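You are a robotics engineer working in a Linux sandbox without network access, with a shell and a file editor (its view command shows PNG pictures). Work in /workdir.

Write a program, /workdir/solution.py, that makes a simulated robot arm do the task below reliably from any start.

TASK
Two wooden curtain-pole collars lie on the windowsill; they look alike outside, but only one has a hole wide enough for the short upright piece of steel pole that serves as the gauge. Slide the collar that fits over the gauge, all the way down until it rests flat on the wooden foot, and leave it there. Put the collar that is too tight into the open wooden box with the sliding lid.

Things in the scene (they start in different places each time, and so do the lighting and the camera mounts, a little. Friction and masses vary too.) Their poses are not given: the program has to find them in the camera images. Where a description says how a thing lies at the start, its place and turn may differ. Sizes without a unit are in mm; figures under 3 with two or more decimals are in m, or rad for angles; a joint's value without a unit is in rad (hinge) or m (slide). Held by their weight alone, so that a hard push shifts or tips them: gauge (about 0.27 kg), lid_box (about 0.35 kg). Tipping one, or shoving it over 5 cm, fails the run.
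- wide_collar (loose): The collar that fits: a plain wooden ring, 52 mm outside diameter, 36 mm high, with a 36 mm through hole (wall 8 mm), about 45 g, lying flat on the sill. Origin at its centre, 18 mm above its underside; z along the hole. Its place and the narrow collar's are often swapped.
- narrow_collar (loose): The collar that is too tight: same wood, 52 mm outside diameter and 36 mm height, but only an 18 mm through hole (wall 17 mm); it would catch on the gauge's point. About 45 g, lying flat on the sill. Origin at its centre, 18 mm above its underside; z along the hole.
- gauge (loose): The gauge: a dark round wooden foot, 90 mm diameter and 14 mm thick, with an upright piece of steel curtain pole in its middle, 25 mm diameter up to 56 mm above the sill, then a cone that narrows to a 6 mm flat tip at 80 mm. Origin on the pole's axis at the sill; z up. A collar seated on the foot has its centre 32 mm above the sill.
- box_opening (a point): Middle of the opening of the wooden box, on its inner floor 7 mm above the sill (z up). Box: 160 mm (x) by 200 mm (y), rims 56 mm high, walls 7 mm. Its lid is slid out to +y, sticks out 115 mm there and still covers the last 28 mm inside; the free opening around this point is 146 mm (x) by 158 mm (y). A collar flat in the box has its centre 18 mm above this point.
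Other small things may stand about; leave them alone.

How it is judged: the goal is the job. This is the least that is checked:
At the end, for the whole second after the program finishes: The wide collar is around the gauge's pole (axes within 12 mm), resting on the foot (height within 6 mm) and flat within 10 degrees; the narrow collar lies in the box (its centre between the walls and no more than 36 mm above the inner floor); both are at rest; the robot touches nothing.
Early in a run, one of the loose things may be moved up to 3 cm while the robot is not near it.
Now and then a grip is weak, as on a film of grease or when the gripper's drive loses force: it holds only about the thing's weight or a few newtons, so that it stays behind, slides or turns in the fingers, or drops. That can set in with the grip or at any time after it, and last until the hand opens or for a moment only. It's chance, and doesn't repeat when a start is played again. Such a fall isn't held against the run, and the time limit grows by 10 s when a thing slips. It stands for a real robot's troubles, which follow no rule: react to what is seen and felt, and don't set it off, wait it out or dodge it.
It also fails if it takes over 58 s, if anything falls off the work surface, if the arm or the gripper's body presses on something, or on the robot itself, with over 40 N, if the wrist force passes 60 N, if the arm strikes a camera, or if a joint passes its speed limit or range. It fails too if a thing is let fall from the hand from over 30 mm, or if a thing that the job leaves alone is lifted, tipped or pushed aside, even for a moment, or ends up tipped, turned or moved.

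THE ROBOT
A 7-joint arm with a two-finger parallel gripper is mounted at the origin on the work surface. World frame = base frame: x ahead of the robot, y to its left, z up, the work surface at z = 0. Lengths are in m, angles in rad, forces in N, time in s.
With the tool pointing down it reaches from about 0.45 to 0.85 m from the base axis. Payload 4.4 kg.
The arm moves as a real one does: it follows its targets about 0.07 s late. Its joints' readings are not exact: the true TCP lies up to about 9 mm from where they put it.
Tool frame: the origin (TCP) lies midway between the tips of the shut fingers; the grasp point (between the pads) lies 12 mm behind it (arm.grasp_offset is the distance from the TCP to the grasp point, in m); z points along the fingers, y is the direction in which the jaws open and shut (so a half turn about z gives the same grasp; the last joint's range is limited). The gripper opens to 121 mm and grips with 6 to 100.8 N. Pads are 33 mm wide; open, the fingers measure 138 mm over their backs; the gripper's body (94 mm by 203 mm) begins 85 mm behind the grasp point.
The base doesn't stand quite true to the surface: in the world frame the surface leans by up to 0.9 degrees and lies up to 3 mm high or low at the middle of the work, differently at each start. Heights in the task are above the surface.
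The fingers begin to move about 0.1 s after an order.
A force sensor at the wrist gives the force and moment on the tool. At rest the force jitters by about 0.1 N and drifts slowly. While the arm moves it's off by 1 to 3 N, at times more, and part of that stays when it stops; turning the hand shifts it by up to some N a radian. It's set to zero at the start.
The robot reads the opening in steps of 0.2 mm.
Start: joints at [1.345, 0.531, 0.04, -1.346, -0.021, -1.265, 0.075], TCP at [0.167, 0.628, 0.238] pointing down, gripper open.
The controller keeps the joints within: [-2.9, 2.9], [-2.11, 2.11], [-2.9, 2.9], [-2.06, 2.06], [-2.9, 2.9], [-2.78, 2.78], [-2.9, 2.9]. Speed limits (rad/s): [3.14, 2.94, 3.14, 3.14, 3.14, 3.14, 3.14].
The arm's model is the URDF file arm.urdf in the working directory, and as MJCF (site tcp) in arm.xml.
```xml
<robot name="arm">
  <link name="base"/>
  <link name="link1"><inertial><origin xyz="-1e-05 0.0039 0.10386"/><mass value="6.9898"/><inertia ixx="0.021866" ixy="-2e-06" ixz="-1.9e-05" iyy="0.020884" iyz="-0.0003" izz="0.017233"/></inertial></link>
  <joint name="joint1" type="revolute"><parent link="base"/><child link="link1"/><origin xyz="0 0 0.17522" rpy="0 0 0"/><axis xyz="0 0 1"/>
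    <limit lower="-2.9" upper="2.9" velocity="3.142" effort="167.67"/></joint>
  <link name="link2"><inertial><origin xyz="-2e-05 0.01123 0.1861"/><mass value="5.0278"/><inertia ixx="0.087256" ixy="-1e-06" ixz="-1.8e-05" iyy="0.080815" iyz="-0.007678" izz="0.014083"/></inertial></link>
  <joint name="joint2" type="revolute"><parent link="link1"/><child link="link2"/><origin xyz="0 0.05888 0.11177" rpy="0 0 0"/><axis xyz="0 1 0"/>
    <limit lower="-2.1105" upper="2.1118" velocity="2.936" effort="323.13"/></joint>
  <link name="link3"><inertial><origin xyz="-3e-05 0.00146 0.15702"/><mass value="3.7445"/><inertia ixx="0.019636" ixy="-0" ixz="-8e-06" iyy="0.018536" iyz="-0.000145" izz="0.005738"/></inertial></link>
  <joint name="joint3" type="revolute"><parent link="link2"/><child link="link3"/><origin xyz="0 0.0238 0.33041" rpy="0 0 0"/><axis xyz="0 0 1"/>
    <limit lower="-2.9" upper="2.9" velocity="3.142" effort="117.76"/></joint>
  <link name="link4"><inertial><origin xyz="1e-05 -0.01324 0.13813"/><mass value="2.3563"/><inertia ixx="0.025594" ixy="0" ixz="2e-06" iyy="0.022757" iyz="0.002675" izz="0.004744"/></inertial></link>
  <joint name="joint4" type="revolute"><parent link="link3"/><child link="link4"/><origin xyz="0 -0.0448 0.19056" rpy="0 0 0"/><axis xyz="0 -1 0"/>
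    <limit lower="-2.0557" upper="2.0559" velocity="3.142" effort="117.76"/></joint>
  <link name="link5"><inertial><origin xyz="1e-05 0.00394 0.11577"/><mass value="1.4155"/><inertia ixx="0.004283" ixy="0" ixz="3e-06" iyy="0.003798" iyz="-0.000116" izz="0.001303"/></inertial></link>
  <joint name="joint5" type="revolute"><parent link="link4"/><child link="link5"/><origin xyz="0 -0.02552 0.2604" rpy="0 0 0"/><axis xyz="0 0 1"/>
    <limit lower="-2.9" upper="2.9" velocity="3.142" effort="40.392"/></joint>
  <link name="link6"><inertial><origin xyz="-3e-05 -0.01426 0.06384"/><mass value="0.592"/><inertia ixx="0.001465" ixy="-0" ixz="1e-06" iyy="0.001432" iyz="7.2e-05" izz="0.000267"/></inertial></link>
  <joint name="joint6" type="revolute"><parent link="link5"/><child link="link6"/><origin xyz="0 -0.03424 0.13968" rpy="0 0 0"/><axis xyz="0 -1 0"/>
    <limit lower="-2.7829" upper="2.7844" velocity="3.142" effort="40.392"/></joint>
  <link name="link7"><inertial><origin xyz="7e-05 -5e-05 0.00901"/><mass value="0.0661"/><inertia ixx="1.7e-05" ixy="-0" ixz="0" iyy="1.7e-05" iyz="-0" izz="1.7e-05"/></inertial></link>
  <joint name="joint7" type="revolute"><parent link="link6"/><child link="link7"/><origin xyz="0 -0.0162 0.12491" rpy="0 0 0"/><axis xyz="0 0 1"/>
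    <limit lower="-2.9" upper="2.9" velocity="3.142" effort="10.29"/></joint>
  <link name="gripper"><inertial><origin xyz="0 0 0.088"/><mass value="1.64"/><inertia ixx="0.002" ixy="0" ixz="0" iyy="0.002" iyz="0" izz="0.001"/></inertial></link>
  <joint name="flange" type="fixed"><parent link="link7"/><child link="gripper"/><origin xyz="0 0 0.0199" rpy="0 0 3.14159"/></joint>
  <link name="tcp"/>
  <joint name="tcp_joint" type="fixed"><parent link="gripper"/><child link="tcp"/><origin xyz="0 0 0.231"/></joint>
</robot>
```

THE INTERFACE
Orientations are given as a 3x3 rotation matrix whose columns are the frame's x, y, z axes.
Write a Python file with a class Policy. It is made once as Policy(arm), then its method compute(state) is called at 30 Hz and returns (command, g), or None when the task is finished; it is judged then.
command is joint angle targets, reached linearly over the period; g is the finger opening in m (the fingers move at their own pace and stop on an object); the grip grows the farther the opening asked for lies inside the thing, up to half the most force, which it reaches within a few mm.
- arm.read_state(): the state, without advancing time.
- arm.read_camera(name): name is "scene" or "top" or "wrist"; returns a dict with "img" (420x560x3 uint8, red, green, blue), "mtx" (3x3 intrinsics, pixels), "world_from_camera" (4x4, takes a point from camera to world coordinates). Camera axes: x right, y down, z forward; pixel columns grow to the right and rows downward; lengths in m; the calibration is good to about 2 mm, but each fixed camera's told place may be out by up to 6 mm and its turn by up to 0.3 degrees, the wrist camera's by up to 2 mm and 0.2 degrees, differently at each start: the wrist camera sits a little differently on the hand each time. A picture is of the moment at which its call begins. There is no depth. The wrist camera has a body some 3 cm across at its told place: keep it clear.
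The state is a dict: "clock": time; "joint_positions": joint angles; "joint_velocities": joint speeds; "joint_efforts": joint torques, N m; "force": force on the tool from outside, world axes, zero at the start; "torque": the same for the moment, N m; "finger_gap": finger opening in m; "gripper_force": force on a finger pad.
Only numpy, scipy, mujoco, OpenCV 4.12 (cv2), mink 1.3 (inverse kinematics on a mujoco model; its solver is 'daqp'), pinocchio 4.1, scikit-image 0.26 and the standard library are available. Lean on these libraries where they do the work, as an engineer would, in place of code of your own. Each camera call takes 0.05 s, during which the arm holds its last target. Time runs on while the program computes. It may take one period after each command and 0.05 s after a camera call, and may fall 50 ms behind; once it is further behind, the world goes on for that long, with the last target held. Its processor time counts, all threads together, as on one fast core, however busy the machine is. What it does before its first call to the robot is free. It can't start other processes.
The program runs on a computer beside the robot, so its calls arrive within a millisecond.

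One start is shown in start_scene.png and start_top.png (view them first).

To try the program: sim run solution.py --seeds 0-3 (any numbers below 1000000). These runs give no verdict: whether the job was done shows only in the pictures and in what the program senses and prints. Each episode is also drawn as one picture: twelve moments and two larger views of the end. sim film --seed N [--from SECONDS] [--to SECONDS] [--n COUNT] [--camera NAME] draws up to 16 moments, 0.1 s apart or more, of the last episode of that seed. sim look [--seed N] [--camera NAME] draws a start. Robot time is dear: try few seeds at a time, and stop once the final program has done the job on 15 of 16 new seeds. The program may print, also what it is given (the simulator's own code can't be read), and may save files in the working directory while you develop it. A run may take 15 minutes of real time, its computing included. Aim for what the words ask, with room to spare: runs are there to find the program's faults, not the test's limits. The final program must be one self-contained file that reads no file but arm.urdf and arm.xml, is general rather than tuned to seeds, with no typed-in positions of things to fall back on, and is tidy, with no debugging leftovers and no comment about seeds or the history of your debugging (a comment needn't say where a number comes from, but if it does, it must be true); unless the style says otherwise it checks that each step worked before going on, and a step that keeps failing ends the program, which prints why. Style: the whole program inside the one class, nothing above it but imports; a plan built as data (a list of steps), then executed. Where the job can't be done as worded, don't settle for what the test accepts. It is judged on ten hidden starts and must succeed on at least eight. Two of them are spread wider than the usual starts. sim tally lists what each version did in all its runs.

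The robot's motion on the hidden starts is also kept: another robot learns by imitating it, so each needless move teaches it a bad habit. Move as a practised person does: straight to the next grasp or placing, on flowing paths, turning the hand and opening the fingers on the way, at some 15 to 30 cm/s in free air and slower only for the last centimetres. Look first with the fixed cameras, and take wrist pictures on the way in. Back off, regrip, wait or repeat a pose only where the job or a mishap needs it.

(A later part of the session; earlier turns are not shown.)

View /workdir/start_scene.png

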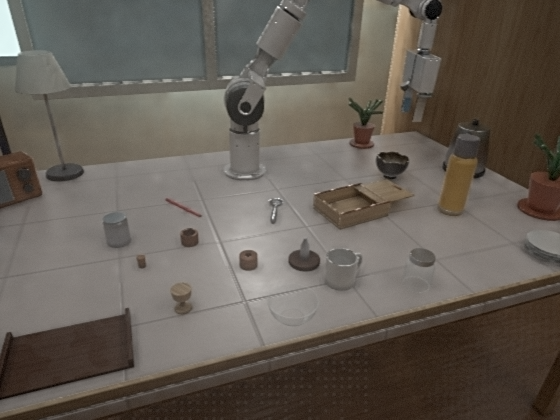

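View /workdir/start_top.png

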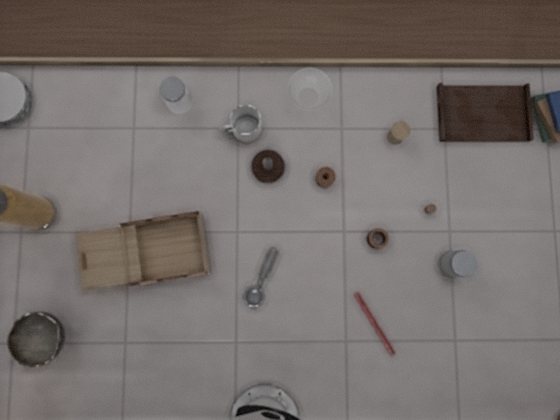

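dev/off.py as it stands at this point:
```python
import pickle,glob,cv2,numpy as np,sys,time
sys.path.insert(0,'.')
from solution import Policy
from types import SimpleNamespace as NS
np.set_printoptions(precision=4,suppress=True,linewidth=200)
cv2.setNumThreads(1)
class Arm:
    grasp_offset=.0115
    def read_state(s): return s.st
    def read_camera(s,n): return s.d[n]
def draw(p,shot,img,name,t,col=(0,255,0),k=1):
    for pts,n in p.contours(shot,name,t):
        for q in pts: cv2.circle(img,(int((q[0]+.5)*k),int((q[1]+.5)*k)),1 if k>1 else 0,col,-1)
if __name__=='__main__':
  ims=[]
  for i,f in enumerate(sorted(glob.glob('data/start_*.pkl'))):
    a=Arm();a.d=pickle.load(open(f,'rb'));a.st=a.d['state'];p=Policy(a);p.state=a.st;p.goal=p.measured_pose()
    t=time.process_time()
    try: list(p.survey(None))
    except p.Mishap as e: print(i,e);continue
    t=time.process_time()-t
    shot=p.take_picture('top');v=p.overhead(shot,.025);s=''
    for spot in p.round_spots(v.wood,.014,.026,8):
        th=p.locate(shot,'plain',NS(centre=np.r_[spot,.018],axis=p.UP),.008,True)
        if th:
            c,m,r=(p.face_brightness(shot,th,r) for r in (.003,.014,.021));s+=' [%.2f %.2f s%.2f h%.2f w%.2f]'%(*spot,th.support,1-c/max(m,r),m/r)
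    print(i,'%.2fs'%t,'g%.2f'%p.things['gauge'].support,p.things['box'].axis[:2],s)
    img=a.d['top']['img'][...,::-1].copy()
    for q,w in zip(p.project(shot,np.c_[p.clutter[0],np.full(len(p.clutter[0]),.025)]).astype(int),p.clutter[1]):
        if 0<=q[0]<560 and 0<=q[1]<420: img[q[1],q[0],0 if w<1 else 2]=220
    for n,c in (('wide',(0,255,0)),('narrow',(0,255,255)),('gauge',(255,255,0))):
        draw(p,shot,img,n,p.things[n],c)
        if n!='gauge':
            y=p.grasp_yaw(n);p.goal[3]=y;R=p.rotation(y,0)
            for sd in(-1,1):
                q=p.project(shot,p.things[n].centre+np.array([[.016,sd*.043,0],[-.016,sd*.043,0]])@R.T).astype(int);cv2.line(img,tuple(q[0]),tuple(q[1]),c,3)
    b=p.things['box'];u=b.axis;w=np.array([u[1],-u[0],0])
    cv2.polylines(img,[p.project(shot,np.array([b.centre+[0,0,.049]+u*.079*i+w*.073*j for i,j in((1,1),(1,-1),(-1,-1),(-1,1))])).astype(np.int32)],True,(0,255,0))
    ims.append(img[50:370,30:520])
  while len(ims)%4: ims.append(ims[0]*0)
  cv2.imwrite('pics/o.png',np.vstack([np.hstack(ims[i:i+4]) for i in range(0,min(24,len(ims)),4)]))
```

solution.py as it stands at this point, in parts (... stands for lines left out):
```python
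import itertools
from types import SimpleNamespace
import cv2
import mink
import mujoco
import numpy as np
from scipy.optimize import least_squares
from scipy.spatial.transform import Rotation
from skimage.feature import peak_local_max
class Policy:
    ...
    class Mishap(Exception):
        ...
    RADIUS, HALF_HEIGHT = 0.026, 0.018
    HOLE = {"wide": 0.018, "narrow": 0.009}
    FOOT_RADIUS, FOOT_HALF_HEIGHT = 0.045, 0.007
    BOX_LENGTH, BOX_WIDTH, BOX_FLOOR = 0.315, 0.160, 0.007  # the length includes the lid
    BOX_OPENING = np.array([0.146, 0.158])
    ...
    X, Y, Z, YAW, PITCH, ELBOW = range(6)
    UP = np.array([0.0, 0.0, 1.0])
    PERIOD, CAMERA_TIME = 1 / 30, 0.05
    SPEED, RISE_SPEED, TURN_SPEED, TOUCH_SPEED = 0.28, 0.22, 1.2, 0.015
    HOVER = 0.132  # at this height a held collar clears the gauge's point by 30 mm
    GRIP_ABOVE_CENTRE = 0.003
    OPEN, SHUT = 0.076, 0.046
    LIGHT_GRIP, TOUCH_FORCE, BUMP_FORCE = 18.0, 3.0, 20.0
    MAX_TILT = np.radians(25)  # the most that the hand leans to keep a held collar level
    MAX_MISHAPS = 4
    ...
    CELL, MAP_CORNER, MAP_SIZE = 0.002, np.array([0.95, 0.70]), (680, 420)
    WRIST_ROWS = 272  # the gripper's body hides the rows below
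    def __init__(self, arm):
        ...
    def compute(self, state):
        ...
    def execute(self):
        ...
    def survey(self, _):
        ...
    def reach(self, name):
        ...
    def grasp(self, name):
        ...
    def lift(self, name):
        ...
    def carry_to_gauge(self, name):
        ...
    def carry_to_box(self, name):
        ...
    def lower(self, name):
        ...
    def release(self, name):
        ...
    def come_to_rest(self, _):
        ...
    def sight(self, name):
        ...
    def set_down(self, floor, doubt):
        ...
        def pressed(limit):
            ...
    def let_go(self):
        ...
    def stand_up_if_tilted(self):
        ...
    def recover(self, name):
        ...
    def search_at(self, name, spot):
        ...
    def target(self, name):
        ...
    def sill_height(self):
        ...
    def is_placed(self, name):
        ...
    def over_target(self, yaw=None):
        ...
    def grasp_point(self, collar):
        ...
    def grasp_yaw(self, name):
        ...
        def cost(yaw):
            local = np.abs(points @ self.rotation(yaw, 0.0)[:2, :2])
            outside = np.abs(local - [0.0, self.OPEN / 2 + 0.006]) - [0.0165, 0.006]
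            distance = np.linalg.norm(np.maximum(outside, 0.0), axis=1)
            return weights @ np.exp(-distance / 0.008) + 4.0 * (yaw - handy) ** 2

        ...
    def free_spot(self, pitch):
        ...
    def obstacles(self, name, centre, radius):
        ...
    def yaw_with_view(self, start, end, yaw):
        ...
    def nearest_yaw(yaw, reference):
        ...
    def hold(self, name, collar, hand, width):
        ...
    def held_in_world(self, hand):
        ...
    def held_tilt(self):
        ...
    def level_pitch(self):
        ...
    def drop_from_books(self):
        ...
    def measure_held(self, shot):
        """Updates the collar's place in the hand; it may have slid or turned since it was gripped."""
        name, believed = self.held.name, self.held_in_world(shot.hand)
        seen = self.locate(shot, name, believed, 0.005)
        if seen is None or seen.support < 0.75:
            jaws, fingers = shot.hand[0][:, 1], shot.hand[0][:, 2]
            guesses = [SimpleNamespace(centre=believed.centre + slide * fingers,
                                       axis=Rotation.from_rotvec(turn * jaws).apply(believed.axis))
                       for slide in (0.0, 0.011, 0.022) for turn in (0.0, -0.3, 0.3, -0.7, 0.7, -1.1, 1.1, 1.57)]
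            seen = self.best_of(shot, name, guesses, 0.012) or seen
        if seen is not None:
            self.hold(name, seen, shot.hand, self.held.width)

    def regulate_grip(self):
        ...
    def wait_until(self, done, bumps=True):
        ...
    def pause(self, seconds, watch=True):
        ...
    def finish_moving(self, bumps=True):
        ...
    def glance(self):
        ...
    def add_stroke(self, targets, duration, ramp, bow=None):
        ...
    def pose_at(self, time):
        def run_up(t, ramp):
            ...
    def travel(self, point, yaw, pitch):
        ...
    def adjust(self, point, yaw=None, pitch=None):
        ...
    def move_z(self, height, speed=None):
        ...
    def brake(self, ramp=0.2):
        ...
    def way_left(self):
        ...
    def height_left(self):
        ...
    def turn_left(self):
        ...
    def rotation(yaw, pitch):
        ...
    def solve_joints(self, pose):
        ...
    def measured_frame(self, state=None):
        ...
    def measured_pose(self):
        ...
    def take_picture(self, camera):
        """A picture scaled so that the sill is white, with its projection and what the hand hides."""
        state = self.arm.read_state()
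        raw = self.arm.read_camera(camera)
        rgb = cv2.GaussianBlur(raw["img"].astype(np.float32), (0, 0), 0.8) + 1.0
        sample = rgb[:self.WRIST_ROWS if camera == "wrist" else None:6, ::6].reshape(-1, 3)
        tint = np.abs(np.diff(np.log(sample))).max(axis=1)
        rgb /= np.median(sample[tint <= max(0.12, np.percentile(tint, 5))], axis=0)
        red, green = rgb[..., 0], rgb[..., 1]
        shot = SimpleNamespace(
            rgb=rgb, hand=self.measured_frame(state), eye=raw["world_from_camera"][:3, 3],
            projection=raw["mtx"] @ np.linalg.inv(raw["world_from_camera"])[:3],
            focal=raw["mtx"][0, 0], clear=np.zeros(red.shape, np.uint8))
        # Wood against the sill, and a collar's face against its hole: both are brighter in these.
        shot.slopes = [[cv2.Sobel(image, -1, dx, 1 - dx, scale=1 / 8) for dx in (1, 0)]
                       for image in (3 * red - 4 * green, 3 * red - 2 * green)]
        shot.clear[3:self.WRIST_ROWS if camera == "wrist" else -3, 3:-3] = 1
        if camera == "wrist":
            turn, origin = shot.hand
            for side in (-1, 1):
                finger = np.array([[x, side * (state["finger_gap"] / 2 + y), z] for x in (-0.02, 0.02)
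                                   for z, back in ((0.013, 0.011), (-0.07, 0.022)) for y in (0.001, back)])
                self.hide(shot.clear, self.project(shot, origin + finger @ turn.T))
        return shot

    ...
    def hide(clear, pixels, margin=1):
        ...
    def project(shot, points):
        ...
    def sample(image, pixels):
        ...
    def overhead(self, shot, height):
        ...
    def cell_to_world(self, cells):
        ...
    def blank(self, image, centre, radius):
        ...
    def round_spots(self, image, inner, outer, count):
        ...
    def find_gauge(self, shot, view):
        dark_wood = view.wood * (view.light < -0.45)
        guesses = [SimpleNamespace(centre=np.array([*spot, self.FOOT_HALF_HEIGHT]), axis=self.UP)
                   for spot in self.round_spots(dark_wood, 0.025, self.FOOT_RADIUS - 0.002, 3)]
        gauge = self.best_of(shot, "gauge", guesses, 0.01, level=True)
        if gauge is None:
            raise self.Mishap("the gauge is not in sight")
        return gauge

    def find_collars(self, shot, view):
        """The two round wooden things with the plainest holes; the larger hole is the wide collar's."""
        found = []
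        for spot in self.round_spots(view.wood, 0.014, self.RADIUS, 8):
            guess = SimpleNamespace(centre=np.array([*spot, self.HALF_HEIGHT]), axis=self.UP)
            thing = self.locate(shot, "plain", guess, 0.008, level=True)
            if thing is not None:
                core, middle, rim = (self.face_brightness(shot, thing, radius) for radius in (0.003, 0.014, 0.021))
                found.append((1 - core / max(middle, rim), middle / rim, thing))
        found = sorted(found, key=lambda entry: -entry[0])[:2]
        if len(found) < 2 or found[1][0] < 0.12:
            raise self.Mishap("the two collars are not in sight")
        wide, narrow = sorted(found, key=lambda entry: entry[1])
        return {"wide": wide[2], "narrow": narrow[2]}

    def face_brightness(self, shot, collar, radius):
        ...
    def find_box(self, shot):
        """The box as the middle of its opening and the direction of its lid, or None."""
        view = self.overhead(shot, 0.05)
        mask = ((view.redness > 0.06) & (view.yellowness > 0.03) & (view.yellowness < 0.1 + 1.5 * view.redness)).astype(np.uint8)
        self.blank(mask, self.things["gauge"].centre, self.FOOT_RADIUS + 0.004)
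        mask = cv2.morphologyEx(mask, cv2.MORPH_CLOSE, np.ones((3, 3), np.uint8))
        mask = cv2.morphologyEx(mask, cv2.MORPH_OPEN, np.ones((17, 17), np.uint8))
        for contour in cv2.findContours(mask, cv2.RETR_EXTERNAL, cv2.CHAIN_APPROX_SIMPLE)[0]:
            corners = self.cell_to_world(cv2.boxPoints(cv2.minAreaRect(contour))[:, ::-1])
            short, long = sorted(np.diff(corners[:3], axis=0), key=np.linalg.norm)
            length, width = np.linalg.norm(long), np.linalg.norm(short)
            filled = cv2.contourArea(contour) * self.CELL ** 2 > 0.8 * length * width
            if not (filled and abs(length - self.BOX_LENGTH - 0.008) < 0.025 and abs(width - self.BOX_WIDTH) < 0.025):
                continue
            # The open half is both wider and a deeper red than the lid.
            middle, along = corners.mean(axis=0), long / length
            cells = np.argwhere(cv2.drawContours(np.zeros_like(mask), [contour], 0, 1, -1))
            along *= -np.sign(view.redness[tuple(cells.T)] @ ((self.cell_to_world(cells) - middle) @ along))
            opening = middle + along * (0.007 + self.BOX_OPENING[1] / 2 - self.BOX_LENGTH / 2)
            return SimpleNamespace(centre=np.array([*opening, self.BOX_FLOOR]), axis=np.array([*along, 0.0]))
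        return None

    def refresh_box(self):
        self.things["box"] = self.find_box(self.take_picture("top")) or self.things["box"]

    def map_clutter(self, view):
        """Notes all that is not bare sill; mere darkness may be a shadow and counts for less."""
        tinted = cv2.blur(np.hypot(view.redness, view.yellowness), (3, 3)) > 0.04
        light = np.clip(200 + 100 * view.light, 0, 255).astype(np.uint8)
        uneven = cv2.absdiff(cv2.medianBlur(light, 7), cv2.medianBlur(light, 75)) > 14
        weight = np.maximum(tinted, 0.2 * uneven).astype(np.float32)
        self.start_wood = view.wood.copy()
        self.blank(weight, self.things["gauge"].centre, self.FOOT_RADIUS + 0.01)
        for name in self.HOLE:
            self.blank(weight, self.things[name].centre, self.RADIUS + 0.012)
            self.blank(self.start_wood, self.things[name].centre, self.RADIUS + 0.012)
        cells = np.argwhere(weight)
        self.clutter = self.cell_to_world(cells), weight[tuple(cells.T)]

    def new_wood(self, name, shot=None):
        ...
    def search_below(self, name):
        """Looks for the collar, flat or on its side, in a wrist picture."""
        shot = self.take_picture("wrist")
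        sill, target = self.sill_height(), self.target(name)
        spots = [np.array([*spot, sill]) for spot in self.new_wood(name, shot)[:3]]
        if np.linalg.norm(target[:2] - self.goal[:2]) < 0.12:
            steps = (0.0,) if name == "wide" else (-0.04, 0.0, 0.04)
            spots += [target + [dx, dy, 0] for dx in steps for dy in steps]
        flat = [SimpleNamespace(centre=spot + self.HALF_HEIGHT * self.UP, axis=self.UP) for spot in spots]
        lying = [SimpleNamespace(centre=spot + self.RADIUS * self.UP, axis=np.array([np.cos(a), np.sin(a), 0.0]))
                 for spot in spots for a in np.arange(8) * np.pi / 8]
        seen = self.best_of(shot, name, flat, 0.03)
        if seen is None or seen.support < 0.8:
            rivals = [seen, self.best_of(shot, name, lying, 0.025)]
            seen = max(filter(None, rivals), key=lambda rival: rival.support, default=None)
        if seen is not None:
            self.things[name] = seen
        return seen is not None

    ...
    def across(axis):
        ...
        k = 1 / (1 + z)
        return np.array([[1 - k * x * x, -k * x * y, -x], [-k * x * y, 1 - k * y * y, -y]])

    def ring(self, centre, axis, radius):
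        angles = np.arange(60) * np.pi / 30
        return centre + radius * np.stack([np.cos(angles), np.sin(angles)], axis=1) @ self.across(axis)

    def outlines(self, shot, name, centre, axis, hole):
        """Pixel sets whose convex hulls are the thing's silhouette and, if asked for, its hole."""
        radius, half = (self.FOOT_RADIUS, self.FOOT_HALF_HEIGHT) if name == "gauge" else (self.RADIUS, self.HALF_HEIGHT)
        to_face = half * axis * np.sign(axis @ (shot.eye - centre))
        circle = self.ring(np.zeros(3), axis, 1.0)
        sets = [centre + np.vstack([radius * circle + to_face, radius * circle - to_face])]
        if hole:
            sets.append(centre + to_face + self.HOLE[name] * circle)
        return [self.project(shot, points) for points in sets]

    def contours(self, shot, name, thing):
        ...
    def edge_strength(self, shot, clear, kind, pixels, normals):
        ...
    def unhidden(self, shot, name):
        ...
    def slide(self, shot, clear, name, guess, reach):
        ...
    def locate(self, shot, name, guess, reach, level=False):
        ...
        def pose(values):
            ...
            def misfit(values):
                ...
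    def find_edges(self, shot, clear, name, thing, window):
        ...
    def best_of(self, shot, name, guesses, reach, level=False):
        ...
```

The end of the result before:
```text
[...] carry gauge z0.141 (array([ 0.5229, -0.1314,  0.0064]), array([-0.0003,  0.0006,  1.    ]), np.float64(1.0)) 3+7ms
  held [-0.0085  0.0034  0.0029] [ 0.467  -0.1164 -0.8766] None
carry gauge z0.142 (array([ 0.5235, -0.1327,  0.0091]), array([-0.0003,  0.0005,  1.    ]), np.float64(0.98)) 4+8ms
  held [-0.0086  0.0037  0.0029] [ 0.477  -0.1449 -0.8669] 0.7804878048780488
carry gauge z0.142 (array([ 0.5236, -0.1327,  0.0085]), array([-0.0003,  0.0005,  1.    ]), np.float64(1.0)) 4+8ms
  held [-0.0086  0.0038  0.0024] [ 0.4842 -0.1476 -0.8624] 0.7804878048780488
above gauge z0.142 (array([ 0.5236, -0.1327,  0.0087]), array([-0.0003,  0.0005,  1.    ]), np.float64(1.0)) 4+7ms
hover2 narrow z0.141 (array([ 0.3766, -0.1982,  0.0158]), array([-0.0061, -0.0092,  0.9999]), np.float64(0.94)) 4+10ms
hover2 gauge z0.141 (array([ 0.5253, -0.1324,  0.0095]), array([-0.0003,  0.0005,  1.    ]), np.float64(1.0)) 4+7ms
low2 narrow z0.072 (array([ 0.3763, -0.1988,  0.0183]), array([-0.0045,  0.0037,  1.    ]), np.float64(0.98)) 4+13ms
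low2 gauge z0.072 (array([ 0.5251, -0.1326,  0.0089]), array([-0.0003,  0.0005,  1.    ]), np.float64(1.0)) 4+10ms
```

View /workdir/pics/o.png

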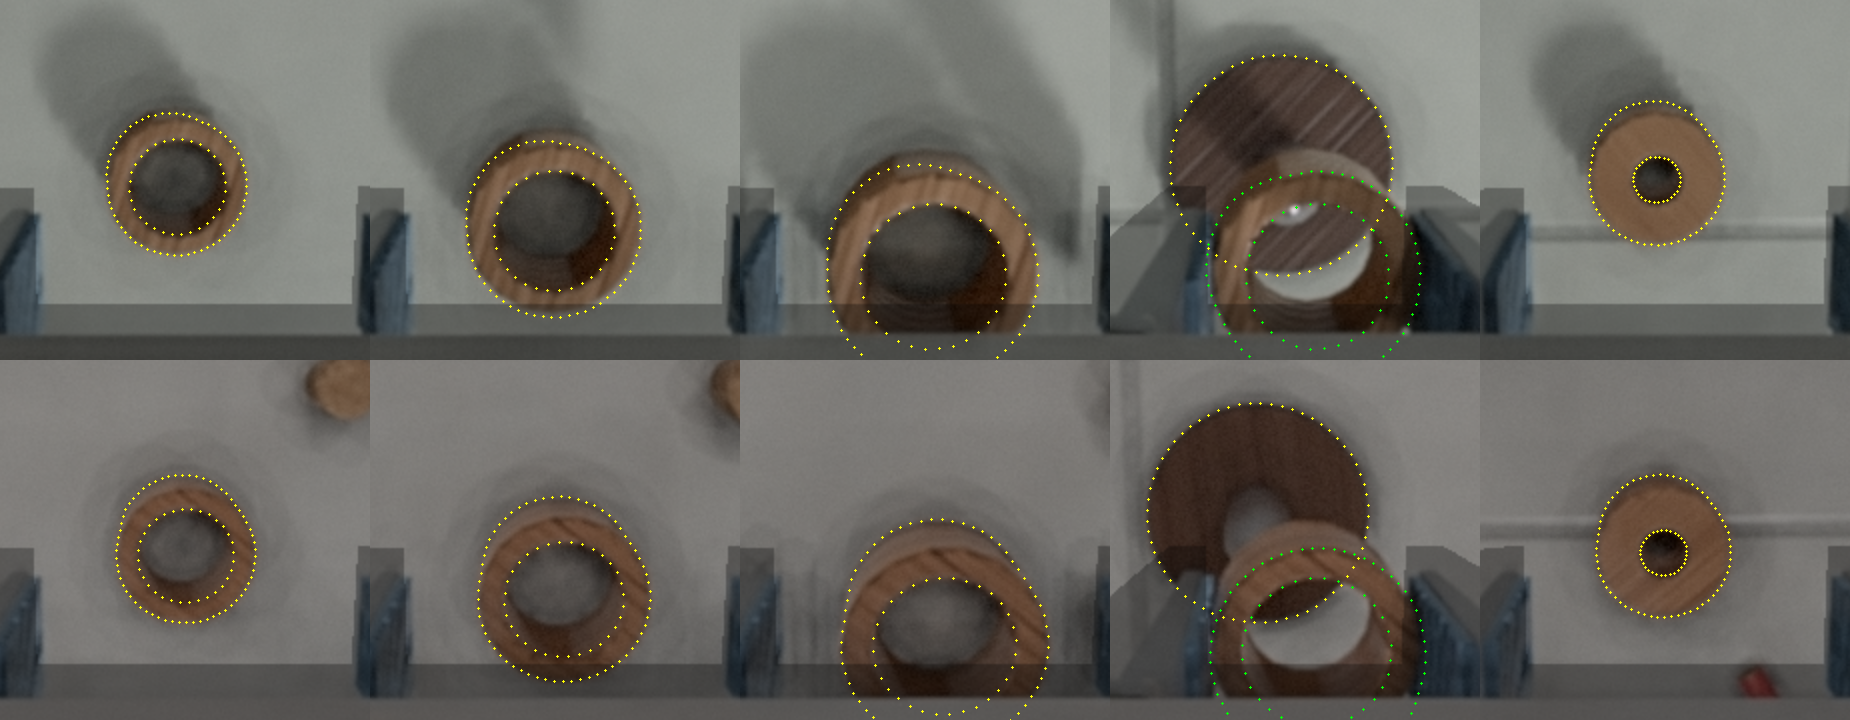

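```bash
cd /workdir; python3 - <<'E'
s=open('solution.py').read()
def rep(a,b,n=1):
    global s
    assert s.count(a)>=1,a
    s=s.replace(a,b)
i=s.index('    def outlines(self');
s=s[:i]+'''    def outlines(self, shot, name, centre, axis):
        """Pixel sets whose convex hulls are the silhouette, the near face, and the hole's two ends."""
        radius, half = (self.FOOT_RADIUS, self.FOOT_HALF_HEIGHT) if name == "gauge" else (self.RADIUS, self.HALF_HEIGHT)
        to_face = half * axis * np.sign(axis @ (shot.eye - centre))
        circle = self.ring(np.zeros(3), axis, 1.0)
        rims = [size * circle + end for size in (radius, self.HOLE.get(name, 0.0)) for end in (to_face, -to_face)]
        face, base, mouth, far_mouth = self.project(shot, centre + np.vstack(rims)).reshape(4, -1, 2)
        return {"silhouette": np.vstack([face, base]), "face": face, "mouth": mouth, "far mouth": far_mouth}

    def contours(self, shot, name, thing):
        """Evenly spaced pixels, with outward normals, along the visible parts of each outline."""
        sight_line = (shot.eye - thing.centre) / np.linalg.norm(shot.eye - thing.centre)
        counts = {"silhouette": 64}
        if name in self.HOLE and abs(thing.axis @ sight_line) > 0.5:
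            counts.update({"face": 48, "mouth": 40, "far mouth": 32})
        outlines, result = self.outlines(shot, name, thing.centre, thing.axis), {}
        for kind, count in counts.items():
            hull = cv2.convexHull(outlines[kind].astype(np.float32))[:, 0]
            hull = np.vstack([hull, hull[:1]])
            arc = np.r_[0, np.cumsum(np.linalg.norm(np.diff(hull, axis=0), axis=1))]
            stations = np.arange(count) * arc[-1] / count
            points = np.stack([np.interp(stations, arc, column) for column in hull.T], axis=1)
            tangents = np.roll(points, -1, axis=0) - np.roll(points, 1, axis=0)
            normals = tangents[:, ::-1] * [1, -1] / np.linalg.norm(tangents, axis=1, keepdims=True)
            within = {"face": "silhouette", "far mouth": "mouth"}.get(kind)
            if within:
                edge, outward = result[within]
                keep = (points @ outward.T - np.sum(edge * outward, axis=1)).max(axis=1) < -4.0
                points, normals = points[keep], normals[keep]
            if len(points):
                result[kind] = points, normals
        return result

    def edge_strength(self, shot, clear, kind, pixels, normals):
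        """How steeply the picture changes across an outline in the way expected, and where it shows."""
        image, sign = {"silhouette": ("wood", -1), "face": ("lit wood", -1),
                       "mouth": ("lit wood", 1), "far mouth": ("wood", 1)}[kind]
        slope = sum(self.sample(shot.slopes[image][i], pixels) * normals[:, i, None] for i in (0, 1))
        visible = self.sample(clear, pixels)
        return sign * slope * visible, visible

    def unhidden(self, shot, name):
        """The part of the picture in which the named thing can be seen."""
        if self.held is None:
            return shot.clear
        if name == self.held.name:
            return shot.window
        clear, collar = shot.clear.copy(), self.held_in_world(shot.hand)
        self.hide(clear, self.outlines(shot, self.held.name, collar.centre, collar.axis)["silhouette"], 9)
        return clear

    def slide(self, shot, clear, name, guess, reach):
        """Shifts a guess sideways to where its outlines lie on the most edges; returns it and its score."""
        scale = shot.focal / np.linalg.norm(shot.eye - guess.centre)
        steps = np.arange(-reach, reach + 1e-6, min(reach / 3, 2.0 / scale))
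        moves = np.stack([*np.meshgrid(steps, steps), np.zeros((len(steps),) * 2)], axis=-1).reshape(-1, 3)
        moves = moves[np.linalg.norm(moves, axis=1) <= reach * 1.1]
        shifts = self.project(shot, guess.centre + moves) - self.project(shot, guess.centre[None])
        hits = in_view = total = 0
        for kind, (points, normals) in self.contours(shot, name, guess).items():
            strength, visible = self.edge_strength(shot, clear, kind, points[::2, None] + shifts, normals[::2])
            hits = hits + np.clip(strength, -0.04, 0.12).sum(axis=0)
            in_view, total = in_view + visible.sum(axis=0), total + len(visible)
        score = hits / (in_view + 0.3 * total)
        best = np.argmax(score)
        return SimpleNamespace(centre=guess.centre + moves[best], axis=guess.axis), score[best]

    def locate(self, shot, name, guess, reach, tilt=False):
        """Fits a thing's place, and if asked its tilt, near a guess; None if the picture disagrees.

        The fixed cameras are too far away to measure height, so there the guess's is kept.
        """
        clear = self.unhidden(shot, name)
        thing = self.slide(shot, clear, name, guess, reach)[0]
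        if reach > 0.015:
            thing = self.slide(shot, clear, name, thing, 0.005)[0]
        start, tips = thing.centre, self.across(guess.axis)
        doubt = np.array([0.02, 0.02, 0.01 if shot.close else 1e-4] + [0.1, 0.1] * tilt)

        def pose(values):
            change = values * doubt
            axis = guess.axis + change[3:] @ tips if tilt else guess.axis
            return start + change[:3], axis / np.linalg.norm(axis)

        def misfit(values):
            outlines = self.outlines(shot, name, *pose(values))
            gaps = [(normals @ outlines[kind].T).max(axis=1) - extent for kind, (normals, extent) in edges.items()]
            return np.concatenate([*gaps, 0.5 * values])

        values = np.zeros(len(doubt))
        for window in (3.5, 3.0, 2.0) if shot.close else (2.5, 2.0):
            edges, in_view = self.find_edges(shot, clear, name, thing, window)
            if sum(len(normals) for normals, _ in edges.values()) < 16:
                return None
            fit = least_squares(misfit, values, loss="cauchy", f_scale=0.7, max_nfev=8, xtol=1e-3, ftol=1e-3)
            values = fit.x
            centre, axis = pose(values)
            thing = SimpleNamespace(centre=centre, axis=axis)
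        agreeing = np.sum(np.abs(fit.fun[:-len(doubt)]) < 1.2)
        thing.support = agreeing / in_view
        return thing if agreeing >= 22 and thing.support > (0.5 if shot.close else 0.4) else None

    def find_edges(self, shot, clear, name, thing, window):
        """The edges near each outline, as normals and distances along them, and the count looked for."""
        offsets = np.arange(-window, window + 0.1, 0.25)
        edges, in_view = {}, 0
        for kind, (points, normals) in self.contours(shot, name, thing).items():
            lines = points[:, None] + offsets[:, None] * normals[:, None]
            strength, visible = self.edge_strength(shot, clear, kind, lines, normals)
            strength = cv2.blur(strength.astype(np.float32), (5, 1))
            peak, visible = strength.argmax(axis=1), visible.all(axis=1)
            found = visible & (strength.max(axis=1) > 0.035) & (peak > 0) & (peak < len(offsets) - 1)
            edges[kind] = normals[found], (np.sum(points * normals, axis=1) + offsets[peak])[found]
            in_view += visible.sum()
        return edges, in_view

    def best_of(self, shot, name, guesses, reach, tilt=False):
        """Fits the most promising of several guesses and returns the best fit, or None."""
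        clear = self.unhidden(shot, name)
        ranked = sorted((self.slide(shot, clear, name, guess, reach) for guess in guesses), key=lambda pair: -pair[1])
        fits = [self.locate(shot, name, guess, 0.005, tilt) for guess, _ in ranked[:3]]
        return max(filter(None, fits), key=lambda fit: fit.support, default=None)

    @staticmethod
    def likelier(plain, rival):
        """The plain explanation, unless there is none or the rival fits clearly better."""
        return rival if plain is None or (rival is not None and rival.support > plain.support + 0.12) else plain
'''
rep(', level=True','')
rep('''focal=raw["mtx"][0, 0], clear=np.zeros(red.shape, np.uint8))''','''focal=raw["mtx"][0, 0], close=camera == "wrist", window=np.zeros(red.shape, np.uint8))''')
rep('''        # Wood against the sill, and a collar's face against its hole: both are brighter in these.
        shot.slopes = [[cv2.Sobel(image, -1, dx, 1 - dx, scale=1 / 8) for dx in (1, 0)]
                       for image in (3 * red - 4 * green, 3 * red - 2 * green)]
        shot.clear[3:self.WRIST_ROWS if camera == "wrist" else -3, 3:-3] = 1
        if camera == "wrist":
''','''        # One mix sets wood off against the sill, the other a collar's face against its walls and hole.
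        shot.slopes = {key: [cv2.Sobel(image, -1, dx, 1 - dx, scale=1 / 8) for dx in (1, 0)]
                       for key, image in (("wood", 3 * red - 4 * green), ("lit wood", 3 * red - 2 * green))}
        shot.window[3:self.WRIST_ROWS if shot.close else -3, 3:-3] = 1
        shot.clear = shot.window.copy()
        if shot.close:
''')
rep('''[[x, side * (state["finger_gap"] / 2 + y), z] for x in (-0.02, 0.02)
                                   for z, back in ((0.013, 0.011), (-0.07, 0.022)) for y in (0.001, back)])''','''[[x, side * (state["finger_gap"] / 2 + y), z] for x in (-0.016, 0.016)
                                   for z, back in ((0.013, 0.011), (-0.07, 0.022)) for y in (-0.002, back)])''')
rep('''        if seen is None or seen.support < 0.75:
''','''        if seen is None or np.linalg.norm(((seen.centre - believed.centre) @ shot.hand[0])[:2]) > 0.003:
''')
rep('''seen = self.best_of(shot, name, guesses, 0.012) or seen''','''seen = self.likelier(seen, self.best_of(shot, name, guesses, 0.012, tilt=True))''')
rep('''        if seen is None or seen.support < 0.8:
            rivals = [seen, self.best_of(shot, name, lying, 0.025)]
            seen = max(filter(None, rivals), key=lambda rival: rival.support, default=None)
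''','''        if seen is None or seen.support < 0.75:
            seen = self.likelier(seen, self.best_of(shot, name, flat, 0.03, tilt=True))
            seen = self.likelier(seen, self.best_of(shot, name, lying, 0.025, tilt=True))
''')
rep('np.exp(-distance / 0.008) + 4.0','np.exp(-distance / 0.010) + 6.0')
# box measured from its open end
i=s.index('        for contour in cv2.findContours');j=s.index('    def map_clutter')
s=s[:i]+'''        contours = cv2.findContours(mask, cv2.RETR_EXTERNAL, cv2.CHAIN_APPROX_SIMPLE)[0]
        for contour in sorted(contours, key=cv2.contourArea, reverse=True):
            corners = self.cell_to_world(cv2.boxPoints(cv2.minAreaRect(contour))[:, ::-1])
            short, long = sorted(np.diff(corners[:3], axis=0), key=np.linalg.norm)
            length, width = np.linalg.norm(long), np.linalg.norm(short)
            filled = cv2.contourArea(contour) * self.CELL ** 2 > 0.75 * length * width
            if not (filled and abs(length - self.BOX_LENGTH) < 0.05 and abs(width - self.BOX_WIDTH) < 0.035):
                continue
            # The open half is both wider and a deeper red than the lid.
            middle, along = corners.mean(axis=0), long / length
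            cells = np.argwhere(cv2.drawContours(np.zeros_like(mask), [contour], 0, 1, -1))
            along *= -np.sign(view.redness[tuple(cells.T)] @ ((self.cell_to_world(cells) - middle) @ along))
            # From the outline's open end: the wall's visible outer side, the wall, half the opening.
            opening = middle + along * (-length / 2 + 0.008 + 0.007 + self.BOX_OPENING[1] / 2)
            return SimpleNamespace(centre=np.array([*opening, self.BOX_FLOOR]), axis=np.array([*along, 0.0]),
                                   size=np.array([length, width]))
        return None

    def refresh_box(self):
        """Finds the box anew, in case it was moved, unless the arm hides part of it."""
        old, new = self.things["box"], self.find_box(self.take_picture("top"))
        if new is not None and np.abs(new.size - old.size).max() < 0.012 and new.axis @ old.axis > 0.9:
            self.things["box"] = new

'''+s[j:]
open('solution.py','w').write(s)
E
sed -i 's/p.contours(shot,name,t):/p.contours(shot,name,t).values():/; s/,.008,True)/,.008)/' dev/off.py
export OMP_NUM_THREADS=1; python3 dev/off.py | cut -c1-170; python3 dev/off2.py | grep -v None
```

View /workdir/pics/o.png

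```text
0 0.11s g1.00 [-0.1414  0.9899]  [0.38 -0.20 s0.98 h0.58 w1.07] [0.53 -0.31 s1.00 h0.42 w0.77] [0.73 -0.35 s0.78 h-0.01 w1.08]
1 0.11s g1.00 [0.2652 0.9642]  [0.54 -0.29 s0.97 h0.50 w0.69] [0.37 -0.36 s1.00 h0.52 w1.05] [0.79 -0.41 s0.70 h-0.01 w1.11]
2 0.10s g0.89 [0.0555 0.9985]  [0.49 -0.16 s1.00 h0.38 w1.10] [0.41 -0.44 s0.98 h0.50 w0.65] [0.80 -0.36 s0.70 h-0.01 w1.06]
3 0.10s g1.00 [0.175  0.9846]  [0.54 -0.26 s1.00 h0.46 w1.05] [0.42 -0.14 s0.91 h0.27 w0.82] [0.75 -0.38 s0.67 h-0.01 w1.07]
4 0.10s g1.00 [0.1915 0.9815]  [0.51 -0.15 s0.95 h0.54 w1.07] [0.60 -0.28 s1.00 h0.34 w0.75] [0.80 -0.42 s0.66 h0.01 w1.12]
5 0.10s g1.00 [0.2793 0.9602]  [0.47 -0.24 s0.77 h0.49 w1.08] [0.66 -0.19 s1.00 h0.52 w0.75] [0.81 -0.42 s0.58 h-0.03 w1.12] [0.32 0.19 s0.50 h0.05 w0.96]
6 0.09s g0.89 [0.0971 0.9953]  [0.47 -0.20 s1.00 h0.46 w1.04] [0.61 -0.10 s1.00 h0.34 w0.81] [0.77 -0.38 s0.77 h-0.01 w1.05]
7 0.10s g1.00 [-0.1993  0.9799]  [0.51 -0.13 s0.91 h0.54 w1.06] [0.60 -0.25 s1.00 h0.38 w0.78] [0.78 -0.36 s0.78 h-0.00 w1.10] [0.61 0.20 s0.41 h0.23 w0.94]
8 0.10s g1.00 [0.2    0.9798]  [0.56 -0.38 s1.00 h0.41 w1.08] [0.37 -0.26 s1.00 h0.29 w0.85] [0.76 -0.39 s0.59 h-0.01 w1.09]
9 0.11s g1.00 [-0.1961  0.9806]  [0.59 -0.20 s1.00 h0.47 w1.07] [0.49 -0.22 s0.92 h0.35 w0.79] [0.78 -0.42 s0.94 h-0.01 w1.12] [0.69 0.08 s0.47 h0.24 w0.92]
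10 0.11s g1.00 [-0.2484  0.9687]  [0.42 -0.38 s1.00 h0.49 w1.07] [0.53 -0.13 s1.00 h0.43 w0.78] [0.82 -0.36 s0.84 h-0.02 w1.09]
11 0.11s g1.00 [0.0725 0.9974]  [0.40 -0.33 s0.94 h0.48 w1.04] [0.50 -0.30 s0.77 h0.51 w0.71] [0.79 -0.39 s0.73 h-0.02 w1.10]
12 0.12s g1.00 [0.2195 0.9756]  [0.51 -0.28 s1.00 h0.57 w1.10] [0.59 -0.22 s1.00 h0.44 w0.78] [0.77 -0.42 s0.80 h0.01 w1.05] [0.49 0.27 s0.47 h0.08 w1.01]
13 0.10s g1.00 [0.0933 0.9956]  [0.55 -0.20 s1.00 h0.34 w1.06] [0.54 -0.09 s0.94 h0.36 w0.80] [0.78 -0.34 s0.66 h-0.01 w1.04] [0.55 0.06 s0.41 h0.17 w0.94] [0.67 0.05 s0.
14 0.10s g1.00 [0.29  0.957]  [0.65 -0.26 s1.00 h0.38 w1.04] [0.38 -0.23 s0.92 h0.37 w0.78] [0.81 -0.35 s0.81 h0.02 w1.09] [0.59 0.31 s0.42 h0.11 w1.03]
15 0.10s g1.00 [-0.1087  0.9941]  [0.52 -0.27 s1.00 h0.49 w1.07] [0.42 -0.26 s1.00 h0.38 w0.74] [0.79 -0.40 s0.84 h-0.02 w1.06]
16 0.12s g1.00 [-0.206   0.9785]  [0.35 -0.31 s0.95 h0.60 w0.71] [0.59 -0.19 s1.00 h0.45 w1.06] [0.79 -0.39 s0.72 h0.00 w1.08] [0.53 0.23 s0.44 h0.12 w1.05]
17 0.10s g1.00 [-0.0665  0.9978]  [0.60 -0.24 s1.00 h0.37 w1.04] [0.38 -0.38 s0.97 h0.35 w0.78] [0.73 -0.41 s0.62 h-0.01 w1.06] [0.49 0.18 s0.44 h-0.00 w0.98]
18 0.10s g1.00 [-0.013   0.9999]  [0.55 -0.24 s0.89 h0.46 w1.08] [0.47 -0.33 s0.95 h0.35 w0.85] [0.82 -0.37 s0.84 h-0.00 w1.09]
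19 0.11s g1.00 [-0.0375  0.9993]  [0.66 -0.21 s1.00 h0.50 w1.05] [0.57 -0.26 s0.97 h0.32 w0.79] [0.73 -0.38 s0.91 h-0.01 w1.06] [0.65 0.27 s0.42 h0.27 w0.89]
20 0.11s g0.84 [-0.2032  0.9791]  [0.66 -0.18 s0.97 h0.48 w1.07] [0.44 -0.27 s1.00 h0.52 w0.71] [0.73 -0.38 s0.56 h-0.01 w1.06] [0.51 -0.05 s0.52 h-0.07 w1.05]
21 0.10s g1.00 [0.2334 0.9724]  [0.52 -0.30 s1.00 h0.45 w1.07] [0.61 -0.17 s0.94 h0.44 w0.76] [0.79 -0.38 s0.73 h0.00 w1.13] [0.63 0.13 s0.45 h0.19 w1.01]
22 0.11s g1.00 [-0.2922  0.9564]  [0.47 -0.36 s1.00 h0.35 w1.03] [0.79 -0.35 s0.77 h-0.01 w1.08] [0.54 -0.28 s0.94 h0.32 w0.84]
23 0.11s g1.00 [0.1644 0.9864]  [0.53 -0.13 s0.95 h0.57 w1.06] [0.59 -0.26 s1.00 h0.40 w0.76] [0.78 -0.38 s0.81 h0.01 w1.06]
24 0.11s g1.00 [0.2425 0.9701]  [0.59 -0.19 s1.00 h0.39 w0.71] [0.44 -0.28 s1.00 h0.34 w1.04] [0.72 -0.41 s0.78 h0.00 w1.06]
{'gauge': array([ 0.4608, -0.0282,  0.007 ]), 'wide': array([ 0.6107, -0.093 ,  0.018 ]), 'narrow': array([ 0.4692, -0.1985,  0.018 ]), 'box': array([0.6124, 0.2911, 0.007 ])}
in wide z0.152 (array([ 0.6146, -0.0946,  0.0149]), array([0., 0., 1.]), np.float64(0.89)) 4+14ms
in wide z0.136 (array([ 0.6136, -0.0923,  0.017 ]), array([0., 0., 1.]), np.float64(0.81)) 4+14ms
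in wide z0.132 (array([ 0.6135, -0.0917,  0.0179]), array([0., 0., 1.]), np.float64(0.79)) 4+14ms
hover wide z0.132 (array([ 0.6134, -0.0918,  0.0177]), array([0., 0., 1.]), np.float64(0.8)) 4+14ms
low wide z0.072 (array([ 0.6133, -0.0922,  0.0198]), array([0., 0., 1.]), np.float64(0.75)) 4+17ms
down wide z0.029 (array([ 0.6131, -0.0924,  0.0207]), array([0., 0., 1.]), np.float64(0.69)) 4+18ms
  held0 [0.0024 0.     0.0087]
  held [0.0029 0.0015 0.0066] [-0. -0. -1.] 0.5777777777777777
  held [0.0022 0.0015 0.0066] [-0. -0. -1.] 0.6404494382022472
  held [0.0023 0.0015 0.0064] [-0. -0. -1.] 0.5842696629213483
carry gauge z0.142 (array([ 0.4639, -0.0258,  0.0164]), array([0., 0., 1.]), np.float64(0.96)) 4+8ms
carry gauge z0.142 (array([ 0.4643, -0.0255,  0.0113]), array([0., 0., 1.]), np.float64(0.97)) 4+8ms
above gauge z0.142 (array([ 0.4643, -0.0254,  0.012 ]), array([0., 0., 1.]), np.float64(0.97)) 4+9ms
hover2 narrow z0.141 (array([ 0.472 , -0.1977,  0.0184]), array([0., 0., 1.]), np.float64(0.87)) 4+12ms
hover2 gauge z0.141 (array([ 0.4639, -0.0233,  0.0078]), array([0., 0., 1.]), np.float64(0.91)) 4+9ms
low2 narrow z0.072 (array([ 0.4718, -0.198 ,  0.0201]), array([0., 0., 1.]), np.float64(0.7)) 4+16ms
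low2 gauge z0.072 (array([ 0.4637, -0.0244,  0.0112]), array([0., 0., 1.]), np.float64(0.89)) 4+10ms
{'gauge': array([ 0.5158, -0.1465,  0.007 ]), 'wide': array([ 0.5341, -0.3078,  0.018 ]), 'narrow': array([ 0.3783, -0.1965,  0.018 ]), 'box': array([0.6046, 0.2256, 0.007 ])}
in wide z0.152 (array([ 0.5347, -0.3129,  0.013 ]), array([0., 0., 1.]), np.float64(0.87)) 4+14ms
in gauge z0.152 (array([ 0.524 , -0.1331,  0.0078]), array([0., 0., 1.]), np.float64(1.0)) 4+9ms
in wide z0.136 (array([ 0.534 , -0.3098,  0.0161]), array([0., 0., 1.]), np.float64(0.81)) 4+14ms
in gauge z0.136 (array([ 0.5226, -0.1308,  0.0064]), array([0., 0., 1.]), np.float64(1.0)) 4+9ms
in wide z0.131 (array([ 0.5337, -0.3093,  0.0163]), array([0., 0., 1.]), np.float64(0.81)) 4+13ms
in gauge z0.131 (array([ 0.5221, -0.1307,  0.0081]), array([0., 0., 1.]), np.float64(0.96)) 4+8ms
hover wide z0.132 (array([ 0.5338, -0.3093,  0.0167]), array([0., 0., 1.]), np.float64(0.8)) 4+15ms
hover gauge z0.132 (array([ 0.5222, -0.1308,  0.0083]), array([0., 0., 1.]), np.float64(0.96)) 4+9ms
low wide z0.072 (array([ 0.5335, -0.3094,  0.0185]), array([0., 0., 1.]), np.float64(0.75)) 4+15ms
low gauge z0.072 (array([ 0.5224, -0.1323,  0.0124]), array([0., 0., 1.]), np.float64(1.0)) 4+10ms
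down wide z0.029 (array([ 0.533 , -0.3099,  0.0185]), array([0., 0., 1.]), np.float64(0.7)) 4+17ms
  held0 [-0.0014  0.      0.011 ]
  held [-0.0007  0.0011  0.0075] [-0. -0. -1.] 0.5822784810126582
  held [-0.001   0.0014  0.0071] [-0. -0. -1.] 0.5769230769230769
carry gauge z0.140 (array([ 0.5223, -0.1306,  0.0074]), array([0., 0., 1.]), np.float64(0.95)) 4+9ms
  held [-0.001   0.0014  0.0072] [-0. -0. -1.] 0.6025641025641025
carry gauge z0.141 (array([ 0.5229, -0.1315,  0.0066]), array([0., 0., 1.]), np.float64(1.0)) 4+8ms
carry gauge z0.142 (array([ 0.5235, -0.1327,  0.0088]), array([0., 0., 1.]), np.float64(0.98)) 4+9ms
  held [-0.0069  0.0025  0.0076] [ 0.3007 -0.0477 -0.9525] 0.6875
carry gauge z0.142 (array([ 0.5236, -0.1327,  0.0084]), array([0., 0., 1.]), np.float64(1.0)) 5+8ms
  held [-0.0069  0.0025  0.0073] [ 0.3007 -0.0477 -0.9525] 0.671875
above gauge z0.142 (array([ 0.5236, -0.1327,  0.0087]), array([0., 0., 1.]), np.float64(1.0)) 4+8ms
hover2 narrow z0.141 (array([ 0.3767, -0.1983,  0.0165]), array([0., 0., 1.]), np.float64(0.84)) 4+13ms
hover2 gauge z0.141 (array([ 0.5253, -0.1324,  0.0095]), array([0., 0., 1.]), np.float64(1.0)) 4+9ms
low2 narrow z0.072 (array([ 0.3763, -0.1988,  0.0186]), array([0., 0., 1.]), np.float64(0.83)) 4+16ms
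low2 gauge z0.072 (array([ 0.5251, -0.1326,  0.0093]), array([0., 0., 1.]), np.float64(0.96)) 4+9ms
```

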